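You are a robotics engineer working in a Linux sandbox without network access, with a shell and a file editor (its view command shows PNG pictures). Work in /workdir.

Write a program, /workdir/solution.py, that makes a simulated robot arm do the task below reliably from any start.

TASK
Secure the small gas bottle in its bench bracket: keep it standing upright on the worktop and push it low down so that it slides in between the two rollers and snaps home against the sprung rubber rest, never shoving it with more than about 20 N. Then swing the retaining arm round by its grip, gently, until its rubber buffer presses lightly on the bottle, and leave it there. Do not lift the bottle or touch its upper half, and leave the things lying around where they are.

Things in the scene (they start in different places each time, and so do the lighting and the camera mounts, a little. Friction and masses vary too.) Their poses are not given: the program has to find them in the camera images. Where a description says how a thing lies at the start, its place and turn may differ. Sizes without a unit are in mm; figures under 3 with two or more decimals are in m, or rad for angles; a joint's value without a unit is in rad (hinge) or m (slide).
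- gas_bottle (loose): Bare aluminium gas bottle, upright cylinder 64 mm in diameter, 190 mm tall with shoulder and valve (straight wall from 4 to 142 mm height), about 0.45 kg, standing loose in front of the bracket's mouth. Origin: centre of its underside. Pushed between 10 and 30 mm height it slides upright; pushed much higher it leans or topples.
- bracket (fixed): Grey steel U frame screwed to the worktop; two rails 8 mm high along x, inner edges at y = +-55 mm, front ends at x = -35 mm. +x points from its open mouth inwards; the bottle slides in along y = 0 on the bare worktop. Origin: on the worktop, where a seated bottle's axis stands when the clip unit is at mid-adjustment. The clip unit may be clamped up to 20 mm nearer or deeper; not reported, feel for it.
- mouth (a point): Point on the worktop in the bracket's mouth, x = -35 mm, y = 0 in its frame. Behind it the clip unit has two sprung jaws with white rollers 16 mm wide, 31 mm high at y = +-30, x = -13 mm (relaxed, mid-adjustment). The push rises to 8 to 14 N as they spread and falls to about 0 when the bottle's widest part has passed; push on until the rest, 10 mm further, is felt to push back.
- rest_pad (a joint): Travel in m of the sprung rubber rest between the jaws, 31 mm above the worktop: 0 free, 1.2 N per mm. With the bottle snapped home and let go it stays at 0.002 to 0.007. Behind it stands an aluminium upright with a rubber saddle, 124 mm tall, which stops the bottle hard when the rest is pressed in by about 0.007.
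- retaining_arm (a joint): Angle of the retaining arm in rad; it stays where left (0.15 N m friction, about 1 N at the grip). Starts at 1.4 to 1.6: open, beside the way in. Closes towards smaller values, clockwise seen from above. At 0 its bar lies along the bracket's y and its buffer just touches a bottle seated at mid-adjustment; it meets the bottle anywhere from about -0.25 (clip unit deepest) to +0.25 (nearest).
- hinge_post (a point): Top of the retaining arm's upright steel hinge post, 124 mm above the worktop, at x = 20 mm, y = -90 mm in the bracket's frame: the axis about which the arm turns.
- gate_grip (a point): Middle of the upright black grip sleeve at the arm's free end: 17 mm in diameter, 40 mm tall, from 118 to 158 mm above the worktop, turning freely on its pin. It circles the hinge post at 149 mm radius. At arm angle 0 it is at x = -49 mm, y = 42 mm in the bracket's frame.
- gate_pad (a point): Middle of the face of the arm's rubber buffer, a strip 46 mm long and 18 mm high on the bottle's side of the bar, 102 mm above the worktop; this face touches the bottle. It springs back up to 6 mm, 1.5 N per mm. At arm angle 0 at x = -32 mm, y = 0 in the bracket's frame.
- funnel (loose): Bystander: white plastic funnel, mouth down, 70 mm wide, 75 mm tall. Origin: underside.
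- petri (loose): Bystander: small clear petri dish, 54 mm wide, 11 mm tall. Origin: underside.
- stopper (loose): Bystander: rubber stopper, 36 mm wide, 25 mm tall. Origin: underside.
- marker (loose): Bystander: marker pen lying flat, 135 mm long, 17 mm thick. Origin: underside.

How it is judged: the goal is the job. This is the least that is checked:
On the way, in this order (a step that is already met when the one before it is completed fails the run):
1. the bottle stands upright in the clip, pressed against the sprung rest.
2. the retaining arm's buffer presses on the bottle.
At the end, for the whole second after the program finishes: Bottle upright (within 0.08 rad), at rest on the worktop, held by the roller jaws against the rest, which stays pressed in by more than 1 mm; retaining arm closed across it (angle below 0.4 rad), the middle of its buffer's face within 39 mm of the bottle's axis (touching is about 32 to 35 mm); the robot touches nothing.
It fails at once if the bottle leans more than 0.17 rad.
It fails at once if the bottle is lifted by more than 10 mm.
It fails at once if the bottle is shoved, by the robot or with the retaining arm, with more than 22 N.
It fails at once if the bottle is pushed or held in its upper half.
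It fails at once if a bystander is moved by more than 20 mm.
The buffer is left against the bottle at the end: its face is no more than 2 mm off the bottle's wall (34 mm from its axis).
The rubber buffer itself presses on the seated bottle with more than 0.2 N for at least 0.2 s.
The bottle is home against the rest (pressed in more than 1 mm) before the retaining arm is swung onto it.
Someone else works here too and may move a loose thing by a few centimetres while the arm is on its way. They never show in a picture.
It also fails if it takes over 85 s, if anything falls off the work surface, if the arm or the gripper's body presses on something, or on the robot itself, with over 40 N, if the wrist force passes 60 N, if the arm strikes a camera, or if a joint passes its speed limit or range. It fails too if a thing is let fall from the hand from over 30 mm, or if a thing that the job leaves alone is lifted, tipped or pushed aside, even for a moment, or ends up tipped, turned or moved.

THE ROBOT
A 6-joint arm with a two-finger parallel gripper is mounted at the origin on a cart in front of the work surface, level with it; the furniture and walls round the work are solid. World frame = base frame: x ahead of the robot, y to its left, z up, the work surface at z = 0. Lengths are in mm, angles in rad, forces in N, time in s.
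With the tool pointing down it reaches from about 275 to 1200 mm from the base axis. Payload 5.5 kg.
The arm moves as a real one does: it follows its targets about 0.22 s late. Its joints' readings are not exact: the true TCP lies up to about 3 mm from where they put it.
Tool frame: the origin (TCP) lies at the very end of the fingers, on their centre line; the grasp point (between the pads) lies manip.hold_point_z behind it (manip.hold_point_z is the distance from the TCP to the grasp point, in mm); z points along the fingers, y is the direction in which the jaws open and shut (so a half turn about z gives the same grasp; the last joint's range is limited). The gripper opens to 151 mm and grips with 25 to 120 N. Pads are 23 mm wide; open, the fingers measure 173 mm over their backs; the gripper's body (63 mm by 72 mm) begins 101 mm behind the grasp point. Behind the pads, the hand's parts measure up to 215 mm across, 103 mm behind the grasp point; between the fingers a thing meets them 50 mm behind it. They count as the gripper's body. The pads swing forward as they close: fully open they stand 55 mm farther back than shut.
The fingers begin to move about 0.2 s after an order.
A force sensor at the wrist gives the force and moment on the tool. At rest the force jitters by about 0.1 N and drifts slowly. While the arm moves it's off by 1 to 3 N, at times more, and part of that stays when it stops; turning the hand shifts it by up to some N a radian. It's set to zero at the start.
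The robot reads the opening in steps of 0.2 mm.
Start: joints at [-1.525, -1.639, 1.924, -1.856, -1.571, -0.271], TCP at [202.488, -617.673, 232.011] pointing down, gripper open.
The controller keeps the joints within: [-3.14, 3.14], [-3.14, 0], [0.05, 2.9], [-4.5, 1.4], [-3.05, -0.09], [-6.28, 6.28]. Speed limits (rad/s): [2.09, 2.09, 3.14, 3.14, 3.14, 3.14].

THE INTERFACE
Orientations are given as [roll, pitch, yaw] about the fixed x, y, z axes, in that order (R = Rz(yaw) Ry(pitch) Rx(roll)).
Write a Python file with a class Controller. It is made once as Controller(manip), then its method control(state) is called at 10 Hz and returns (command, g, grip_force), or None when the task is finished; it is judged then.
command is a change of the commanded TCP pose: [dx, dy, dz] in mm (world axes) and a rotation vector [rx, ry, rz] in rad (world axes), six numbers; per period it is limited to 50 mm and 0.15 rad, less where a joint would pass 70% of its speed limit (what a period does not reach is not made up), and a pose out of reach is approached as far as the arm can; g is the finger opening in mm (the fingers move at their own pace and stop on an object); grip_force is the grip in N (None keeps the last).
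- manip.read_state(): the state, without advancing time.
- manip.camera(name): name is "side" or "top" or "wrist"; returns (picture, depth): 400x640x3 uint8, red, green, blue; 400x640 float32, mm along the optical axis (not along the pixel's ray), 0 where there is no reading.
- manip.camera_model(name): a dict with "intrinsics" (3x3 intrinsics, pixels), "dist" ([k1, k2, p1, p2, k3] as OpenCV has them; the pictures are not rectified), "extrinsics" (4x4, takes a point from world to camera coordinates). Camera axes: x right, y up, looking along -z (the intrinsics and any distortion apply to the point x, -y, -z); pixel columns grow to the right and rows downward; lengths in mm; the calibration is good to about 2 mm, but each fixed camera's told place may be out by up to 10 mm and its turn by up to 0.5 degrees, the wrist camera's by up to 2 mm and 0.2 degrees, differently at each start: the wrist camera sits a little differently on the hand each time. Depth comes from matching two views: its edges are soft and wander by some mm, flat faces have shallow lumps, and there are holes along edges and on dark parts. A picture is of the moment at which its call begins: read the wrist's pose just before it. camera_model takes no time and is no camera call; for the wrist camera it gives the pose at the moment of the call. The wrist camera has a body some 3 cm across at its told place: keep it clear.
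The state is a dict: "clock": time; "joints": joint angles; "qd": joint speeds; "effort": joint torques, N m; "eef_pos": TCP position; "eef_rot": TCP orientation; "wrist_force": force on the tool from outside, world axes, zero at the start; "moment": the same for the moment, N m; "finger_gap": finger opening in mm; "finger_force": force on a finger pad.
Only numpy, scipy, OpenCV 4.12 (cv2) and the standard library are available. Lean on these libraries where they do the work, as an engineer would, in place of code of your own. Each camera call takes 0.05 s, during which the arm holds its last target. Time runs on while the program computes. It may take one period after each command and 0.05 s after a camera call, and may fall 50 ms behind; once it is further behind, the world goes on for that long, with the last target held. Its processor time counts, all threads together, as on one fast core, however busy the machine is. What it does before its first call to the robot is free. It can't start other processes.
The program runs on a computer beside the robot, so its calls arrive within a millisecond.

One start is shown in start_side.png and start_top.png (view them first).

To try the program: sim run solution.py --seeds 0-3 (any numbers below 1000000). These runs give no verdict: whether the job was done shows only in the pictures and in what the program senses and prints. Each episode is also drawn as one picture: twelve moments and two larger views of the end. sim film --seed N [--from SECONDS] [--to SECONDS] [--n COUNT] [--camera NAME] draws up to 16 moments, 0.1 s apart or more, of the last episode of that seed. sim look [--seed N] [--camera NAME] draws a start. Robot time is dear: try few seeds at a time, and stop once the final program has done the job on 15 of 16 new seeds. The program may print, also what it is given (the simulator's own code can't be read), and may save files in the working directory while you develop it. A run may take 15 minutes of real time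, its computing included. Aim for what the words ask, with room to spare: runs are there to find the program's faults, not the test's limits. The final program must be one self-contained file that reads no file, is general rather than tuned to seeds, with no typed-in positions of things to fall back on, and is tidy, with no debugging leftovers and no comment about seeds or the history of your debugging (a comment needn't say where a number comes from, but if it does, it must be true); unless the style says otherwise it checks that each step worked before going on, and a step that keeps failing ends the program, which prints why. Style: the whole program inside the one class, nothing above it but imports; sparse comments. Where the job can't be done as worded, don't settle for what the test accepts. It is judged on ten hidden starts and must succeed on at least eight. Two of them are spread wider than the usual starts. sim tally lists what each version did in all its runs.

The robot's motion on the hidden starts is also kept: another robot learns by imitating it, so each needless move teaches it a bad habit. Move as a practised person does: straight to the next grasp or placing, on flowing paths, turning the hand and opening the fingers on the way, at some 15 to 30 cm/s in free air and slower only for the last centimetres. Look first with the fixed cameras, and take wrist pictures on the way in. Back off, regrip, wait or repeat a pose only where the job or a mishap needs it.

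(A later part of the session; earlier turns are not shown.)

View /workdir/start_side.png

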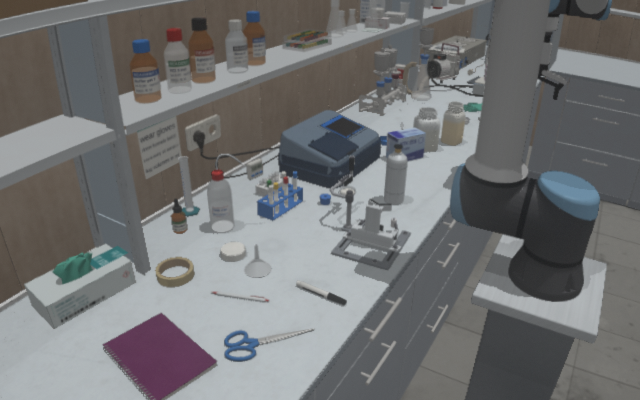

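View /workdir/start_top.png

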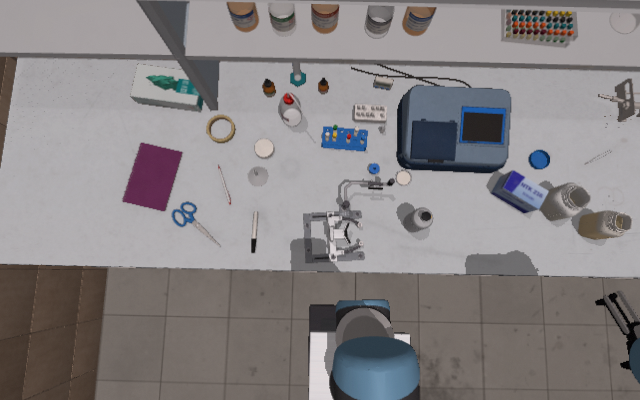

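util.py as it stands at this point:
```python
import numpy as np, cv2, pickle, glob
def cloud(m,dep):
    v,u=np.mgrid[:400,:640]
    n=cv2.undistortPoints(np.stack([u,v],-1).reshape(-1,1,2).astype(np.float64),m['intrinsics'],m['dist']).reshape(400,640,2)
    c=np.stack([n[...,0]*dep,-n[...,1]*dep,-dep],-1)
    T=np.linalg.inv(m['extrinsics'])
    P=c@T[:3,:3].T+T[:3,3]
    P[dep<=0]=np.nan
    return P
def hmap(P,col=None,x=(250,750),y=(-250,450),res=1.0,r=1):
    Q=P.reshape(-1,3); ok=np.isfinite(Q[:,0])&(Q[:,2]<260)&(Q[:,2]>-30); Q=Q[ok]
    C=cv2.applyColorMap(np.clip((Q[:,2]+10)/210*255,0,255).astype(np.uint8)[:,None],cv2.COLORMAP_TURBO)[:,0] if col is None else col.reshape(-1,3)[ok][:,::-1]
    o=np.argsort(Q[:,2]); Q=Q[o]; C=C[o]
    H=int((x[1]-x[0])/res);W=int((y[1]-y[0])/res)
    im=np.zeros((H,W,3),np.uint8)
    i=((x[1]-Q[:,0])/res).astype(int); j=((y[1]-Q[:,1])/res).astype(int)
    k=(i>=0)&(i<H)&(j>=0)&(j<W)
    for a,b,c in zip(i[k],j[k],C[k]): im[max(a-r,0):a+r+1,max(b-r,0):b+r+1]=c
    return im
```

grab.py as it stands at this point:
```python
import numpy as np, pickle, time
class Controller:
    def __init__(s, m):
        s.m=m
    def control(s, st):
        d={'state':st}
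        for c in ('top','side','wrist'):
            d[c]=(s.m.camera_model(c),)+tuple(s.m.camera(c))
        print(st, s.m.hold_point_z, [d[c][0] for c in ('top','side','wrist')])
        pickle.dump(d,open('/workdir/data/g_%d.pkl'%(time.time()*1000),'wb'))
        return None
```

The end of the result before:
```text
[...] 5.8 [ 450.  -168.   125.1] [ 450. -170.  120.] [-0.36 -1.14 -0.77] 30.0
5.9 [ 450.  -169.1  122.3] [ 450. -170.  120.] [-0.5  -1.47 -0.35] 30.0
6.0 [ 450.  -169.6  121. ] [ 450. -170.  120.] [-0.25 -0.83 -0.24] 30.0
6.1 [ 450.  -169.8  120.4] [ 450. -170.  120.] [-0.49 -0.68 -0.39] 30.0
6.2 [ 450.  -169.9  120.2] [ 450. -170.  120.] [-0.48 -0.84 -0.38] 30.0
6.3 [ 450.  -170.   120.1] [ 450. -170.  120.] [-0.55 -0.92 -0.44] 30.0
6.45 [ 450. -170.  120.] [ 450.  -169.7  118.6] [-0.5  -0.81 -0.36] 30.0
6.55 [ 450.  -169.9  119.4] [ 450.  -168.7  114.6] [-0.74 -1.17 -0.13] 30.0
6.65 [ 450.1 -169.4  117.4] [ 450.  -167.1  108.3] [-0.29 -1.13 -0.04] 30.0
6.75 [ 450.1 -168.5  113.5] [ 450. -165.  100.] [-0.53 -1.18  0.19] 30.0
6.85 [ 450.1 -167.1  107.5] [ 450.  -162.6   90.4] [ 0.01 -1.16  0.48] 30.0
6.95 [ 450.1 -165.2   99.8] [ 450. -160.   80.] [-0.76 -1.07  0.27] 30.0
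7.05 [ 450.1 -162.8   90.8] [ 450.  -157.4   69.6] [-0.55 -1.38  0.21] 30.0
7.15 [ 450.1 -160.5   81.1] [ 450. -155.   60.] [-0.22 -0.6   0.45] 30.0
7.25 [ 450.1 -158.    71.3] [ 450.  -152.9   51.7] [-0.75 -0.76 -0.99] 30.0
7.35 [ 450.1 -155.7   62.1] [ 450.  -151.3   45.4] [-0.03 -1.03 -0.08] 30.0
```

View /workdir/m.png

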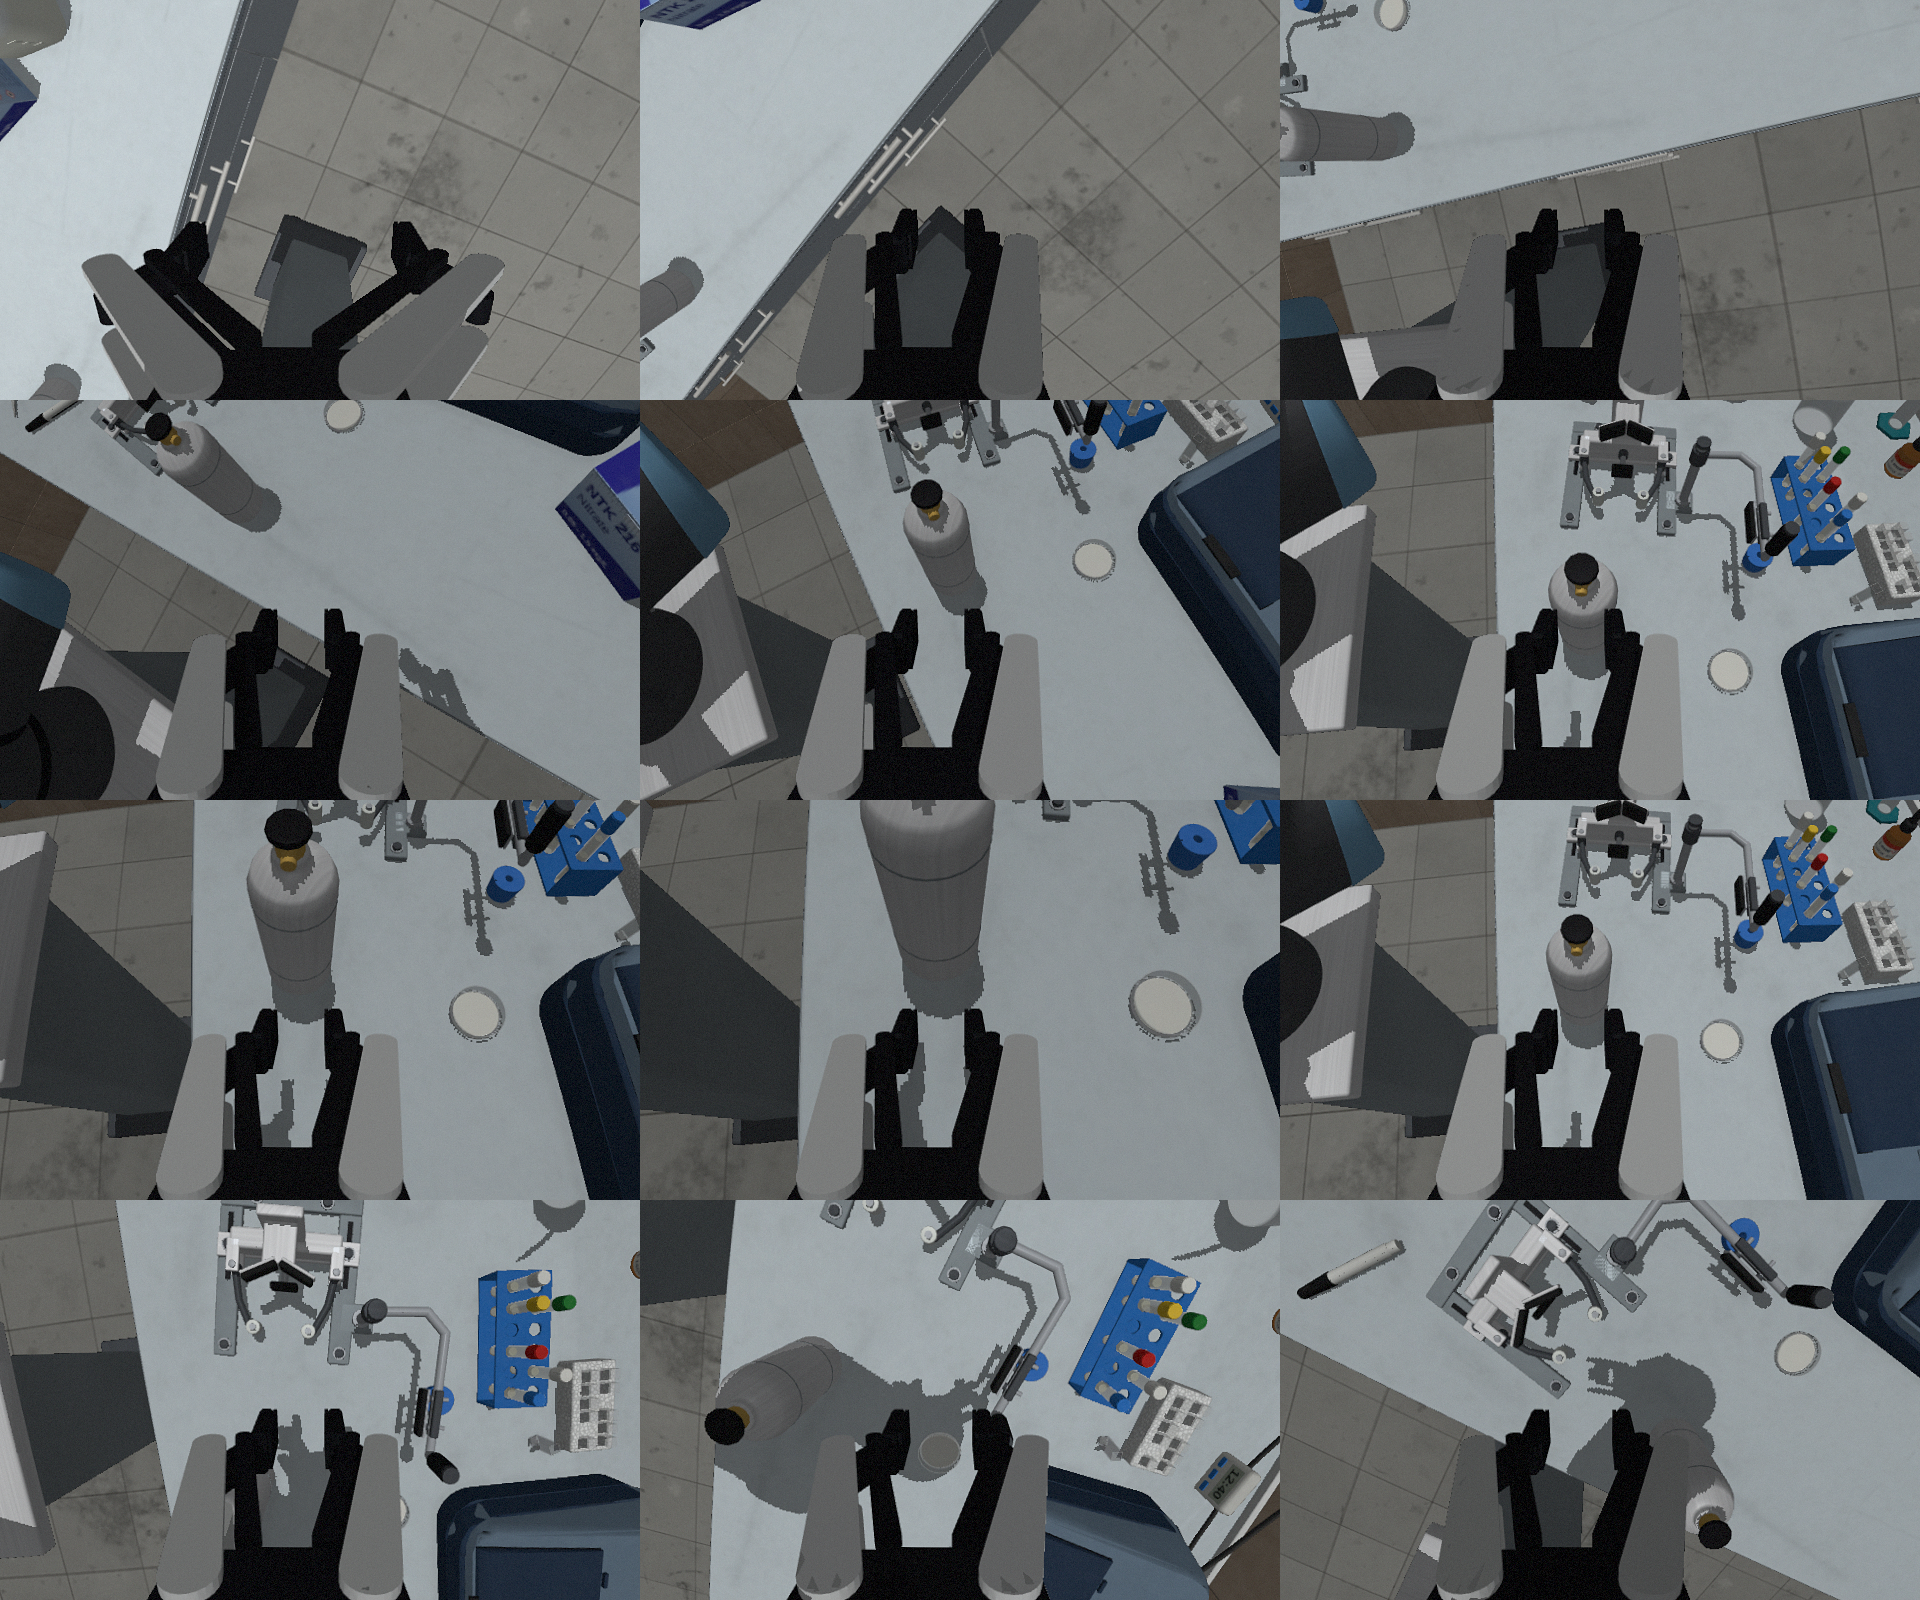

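```bash
cd /workdir; python3 -c "
from util import *
S,L=pickle.load(open(sorted(glob.glob('data/s_*'))[-1],'rb'))
o=[]
for i in (7,10,11,13):
    c,st,m,im,dep=S[i];P=cloud(m,dep)
    o.append(np.hstack([hmap(P,None,(400,750),(-130,270),.7),hmap(P,im,(400,750),(-130,270),.7)]))
cv2.imwrite('m.png',np.vstack(o))
o=[]
for i in (7,9,11):
    c,st,m,im,dep=S[i];P=cloud(m,dep)
    h=cv2.applyColorMap(np.clip((np.nan_to_num(P[...,2])+10)/210*255,0,255).astype(np.uint8),cv2.COLORMAP_TURBO);h[dep==0]=0
    o.append(np.hstack([im[...,::-1],h]))
cv2.imwrite('m2.png',cv2.resize(np.vstack(o),None,fx=1.5,fy=1.5))
"
```

View /workdir/m.png

View /workdir/m2.png

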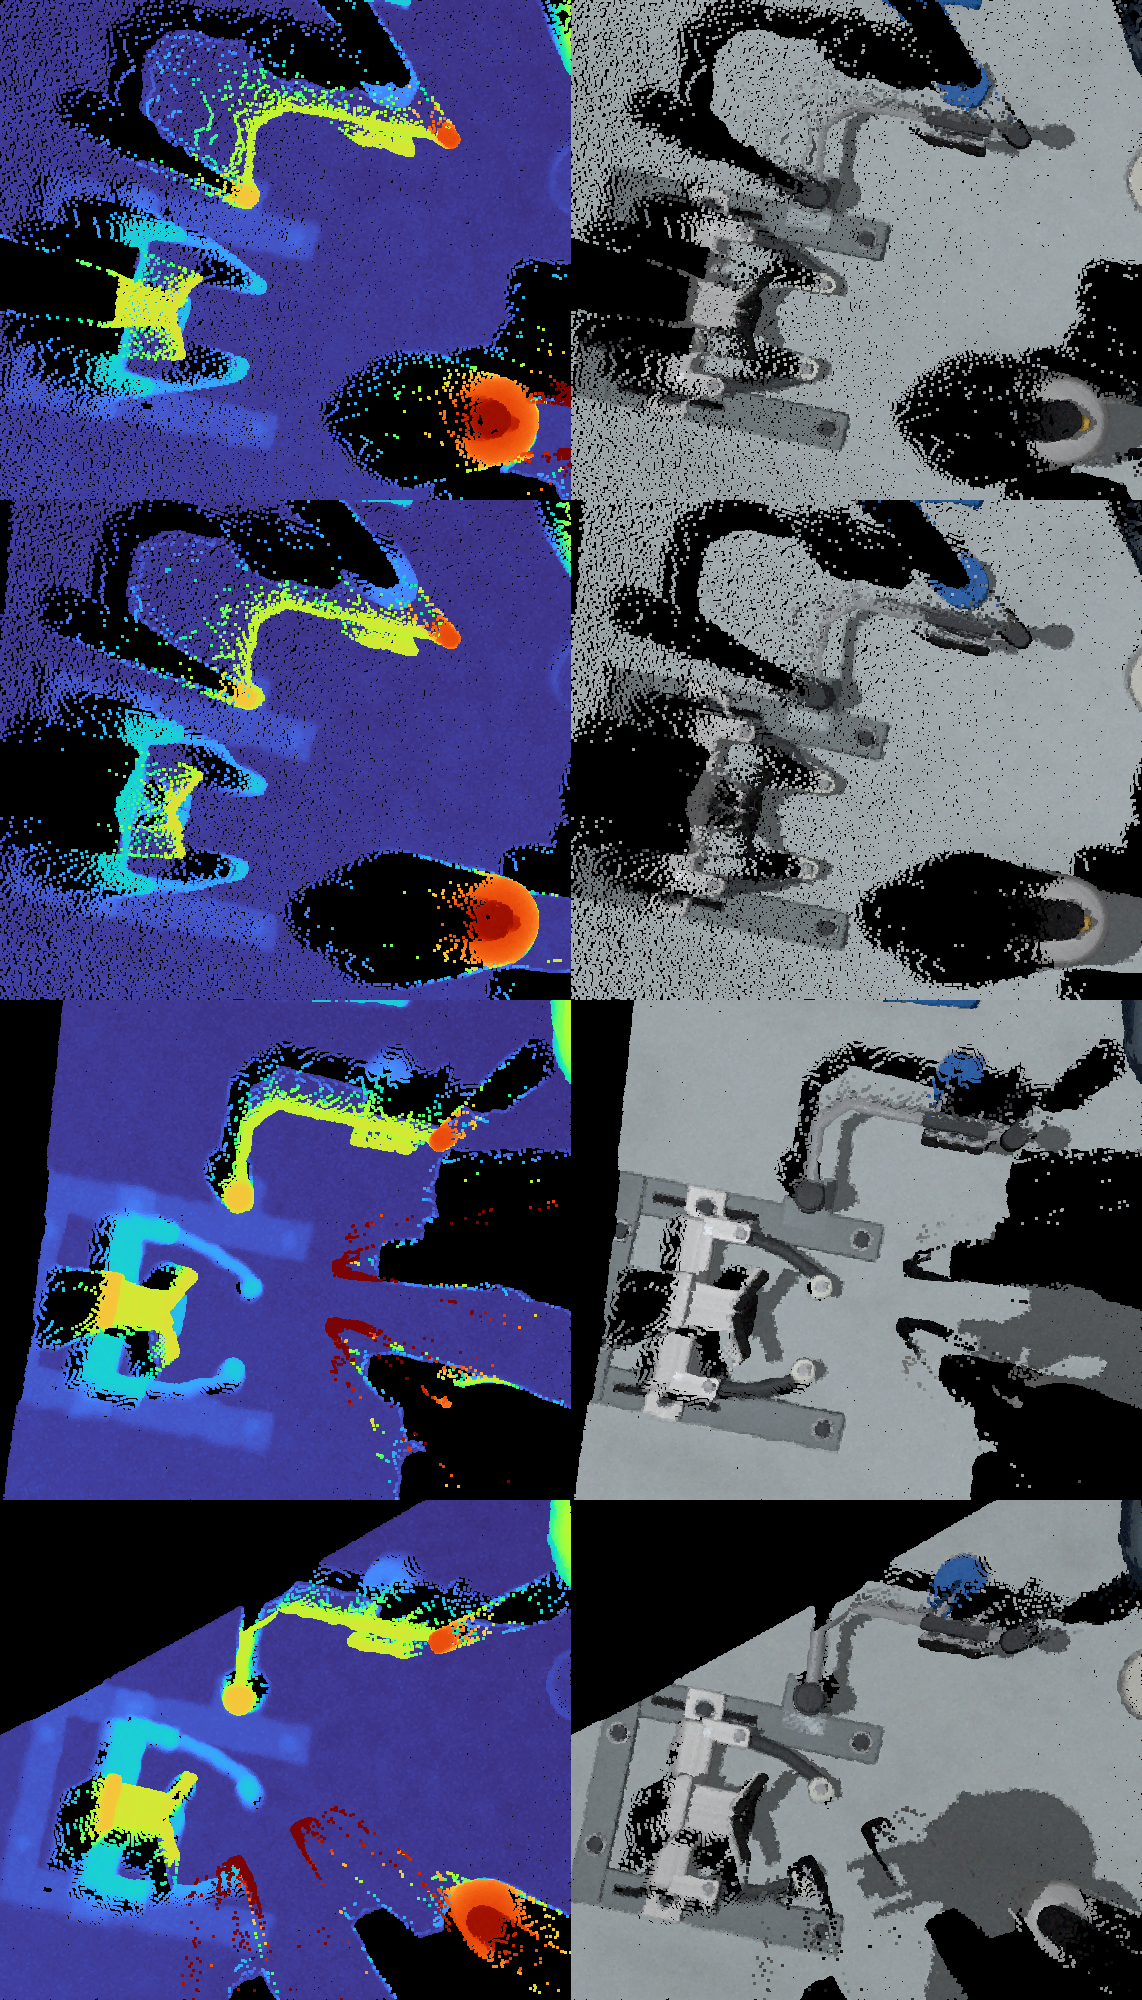

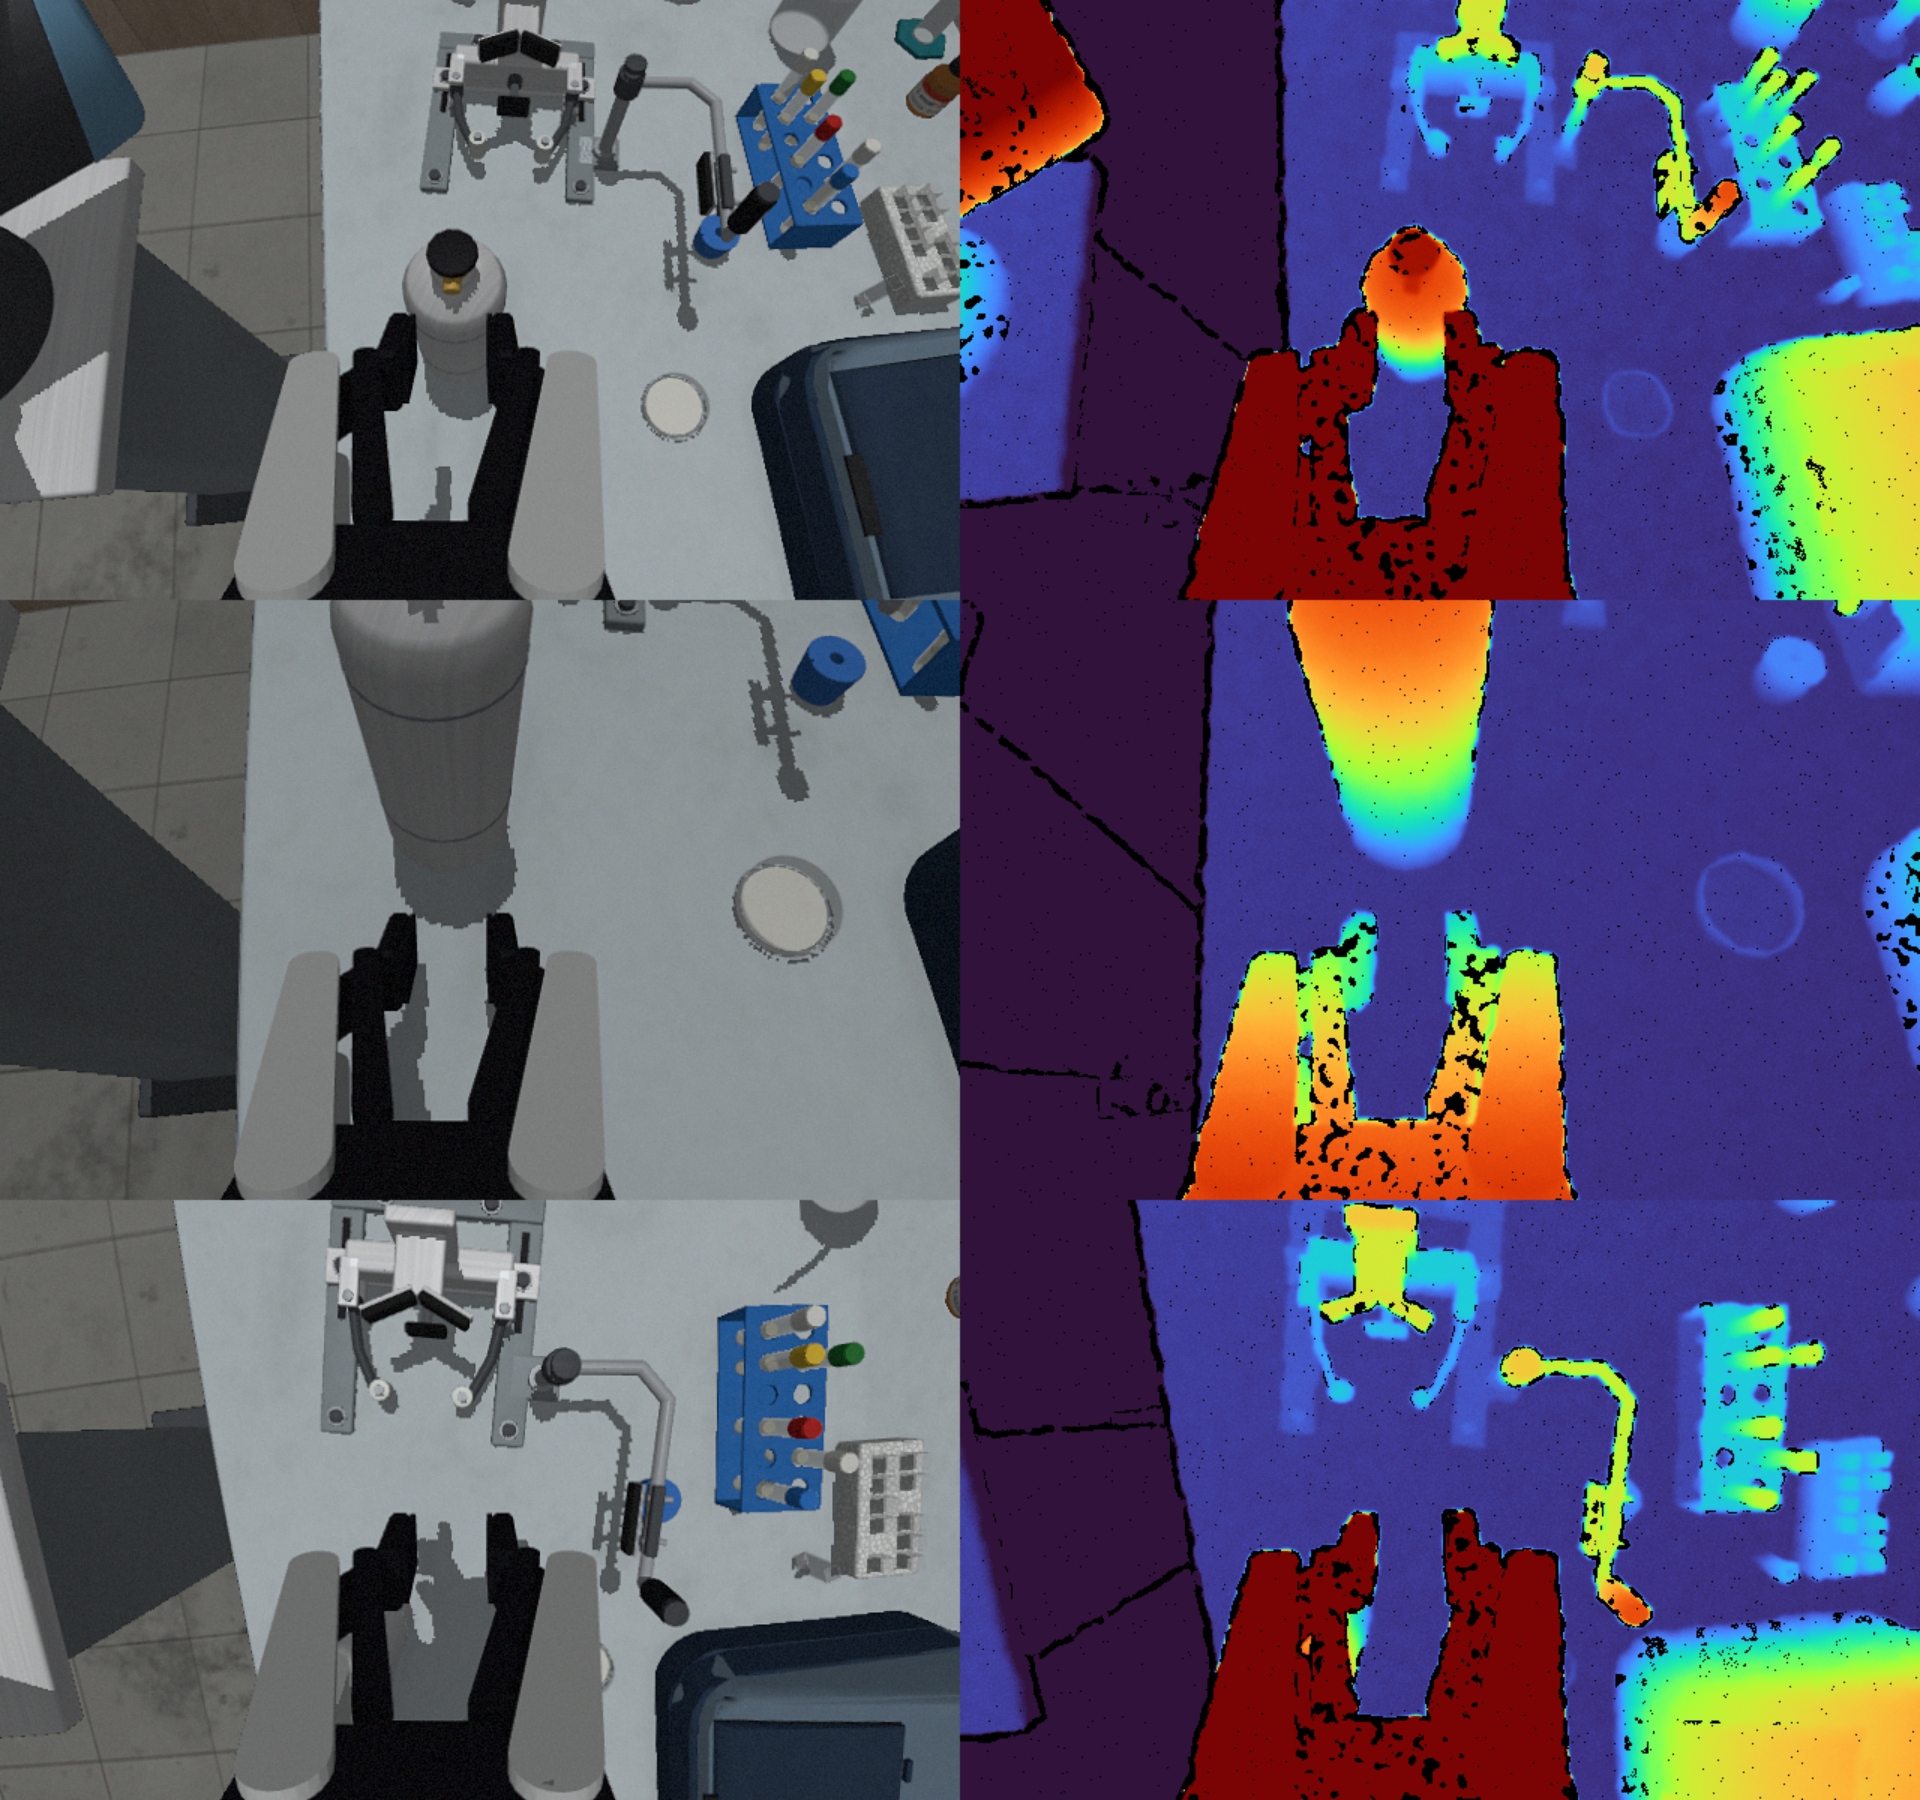

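```bash
cd /workdir; sed -i '/print(st/d' grab.py; sed -i "s/('top','side','wrist'):/('top','side'):/" grab.py; sim run grab.py --seeds 1-12 | grep -c ran; cat > meas.py <<'E'
from util import *
from scipy.spatial.transform import Rotation as R
S,L=pickle.load(open(sorted(glob.glob('data/s_*'))[-1],'rb'))
def grid(im,x,y,res,step=20):
    for v in range(int(np.ceil(x[0]/step))*step,x[1],step):
        r=int((x[1]-v)/res);im[r-1:r,::4]=255;cv2.putText(im,str(v),(0,r),0,.4,(255,255,255))
    for v in range(int(np.ceil(y[0]/step))*step,y[1],step):
        r=int((y[1]-v)/res);im[::4,r-1:r]=255;cv2.putText(im,str(v),(r,10),0,.35,(255,255,255))
    return im
o=[]
for i in (11,13):
    c,st,m,im,dep=S[i];P=cloud(m,dep)
    Q=P.reshape(-1,3);k=(Q[:,2]>119)&(Q[:,2]<130)&(np.hypot(Q[:,0]-612,Q[:,1]-103)<20);h=Q[k].mean(0);print(h, np.nanmedian(Q[abs(Q[:,2])<4,2]))
    a=np.pi/2-0.19;Rz=R.from_euler('z',a).as_matrix();org=h-Rz@[20,-90,h[2]]
    B=(P-org)@Rz
    x,y=(-150,170),(-180,110)
    o.append(np.hstack([grid(hmap(B,None,x,y,.4,2),x,y,.4),grid(hmap(B,im,x,y,.4,2),x,y,.4)]))
    Q=B.reshape(-1,3)
    for nm,cx,cy in [('rail',0,68),('roller',0,30),('block',90,40),('upr',95,0),('sad',70,0),('buf',-80,-130),('bar',-20,-145),('grip',-122,-140)]:
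        k=np.hypot(Q[:,0]-cx,Q[:,1]-cy)<7
        if k.any():print(nm,np.percentile(Q[k,2],[10,50,90]).round(1))
cv2.imwrite('m.png',np.vstack(o))
c,st,m,im,dep=S[9];P=cloud(m,dep);T=(P-st['eef_pos'])@R.from_euler('xyz',st['eef_rot']).as_matrix()
Q=T.reshape(-1,3)
for z in range(5,-130,-5):
    k=(abs(Q[:,2]-z)<2)&(abs(Q[:,0])<45)&(abs(Q[:,1])<80)&(Q[:,0]>0)&(P.reshape(-1,3)[:,2]>30)
    if k.sum()>5:print(z,k.sum(),np.percentile(Q[k,0],[10,50,98]).round(1),np.percentile(Q[k&(Q[:,1]>0),1],[2,98]).round(1) if (k&(Q[:,1]>0)).any() else '',np.percentile(Q[k,1],[1]).round(1))
E
python3 meas.py
```

View /workdir/m.png

```text
12
[611.64058944 102.42563001 123.70507902] 0.7654857670767683
rail [ 9.2 10.3 11.5]
roller [11.4 44.6 47.5]
block [48.6 50.  51. ]
upr [111.6 124.3 126.1]
sad [109.4 110.5 111.4]
buf [-1.   0.3  1.2]
bar [-0.4  0.6  1.4]
grip [34.4 41.2 43.9]
[609.93838705 103.05891974 123.87369511] 0.2872820511994689
rail [ 8.5  9.5 10.4]
roller [ 38.1 261.2 293.1]
block [48.1 49.5 50.6]
upr [111.6 124.3 125.8]
sad [108.3 110.  111.1]
buf [-0.9  0.2  1.3]
bar [-0.5  0.4  1.4]
grip [-1.2 -0.1  0.9]
5 19 [2.5 6.4 7.4] [16.3 29.1] [-28.9]
0 22 [4.3 8.6 9.7] [16.9 28.6] [-27.6]
-5 35 [ 4.6  9.6 11. ] [16.4 28.6] [-28.6]
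-10 64 [ 4.8 10.4 11.6] [16.4 27.1] [-26.5]
-15 89 [ 4.8 10.6 11.6] [16.3 30.6] [-26.5]
-20 74 [ 3.8 11.  11.8] [16.6 32. ] [-24.9]
-25 108 [ 4.6 11.1 12.2] [16.6 35.2] [-53.]
-30 122 [ 4.2 10.7 12.1] [16.  32.7] [-53.]
-35 118 [ 2.8 10.5 11.9] [16.3 45.7] [-46.]
-40 192 [ 2.   8.2 11.5] [16.8 31.2] [-33.1]
-45 288 [ 2.2  7.  12.4] [18.9 46.8] [-39.9]
-50 152 [ 2.7 11.8 14.1] [20.7 50.5] [-49.6]
-55 174 [ 5.6 11.9 16.6] [20.1 50.4] [-51.4]
-60 162 [ 5.8 12.2 18.7] [20.7 48.1] [-50.7]
-65 312 [ 4.7 12.6 20.5] [20.  47.2] [-50.]
-70 436 [ 5.4 17.8 20.8] [20.1 47.3] [-45.9]
-75 456 [ 8.4 19.  20.9] [19.8 46.3] [-46.9]
-80 477 [10.8 19.5 21.1] [21.3 45.2] [-45.6]
-85 497 [11.3 19.6 20.8] [17.2 44.3] [-42.9]
-90 565 [11.9 19.6 20.8] [16.6 44.2] [-42.8]
-95 609 [11.9 19.6 20.7] [14.7 42.7] [-40.4]
-100 676 [11.9 19.5 20.6] [14.  43.3] [-41.1]
-105 760 [12.1 19.5 20.6] [13.9 41. ] [-39.]
-110 815 [12.3 19.8 20.8] [12.  40.5] [-37.5]
-115 982 [11.9 19.7 20.8] [11.4 39.2] [-36.8]
-120 1085 [11.7 19.6 20.7] [ 9.8 38.3] [-35.7]
-125 1160 [11.9 19.7 20.8] [ 9.1 37.6] [-35.2]
```

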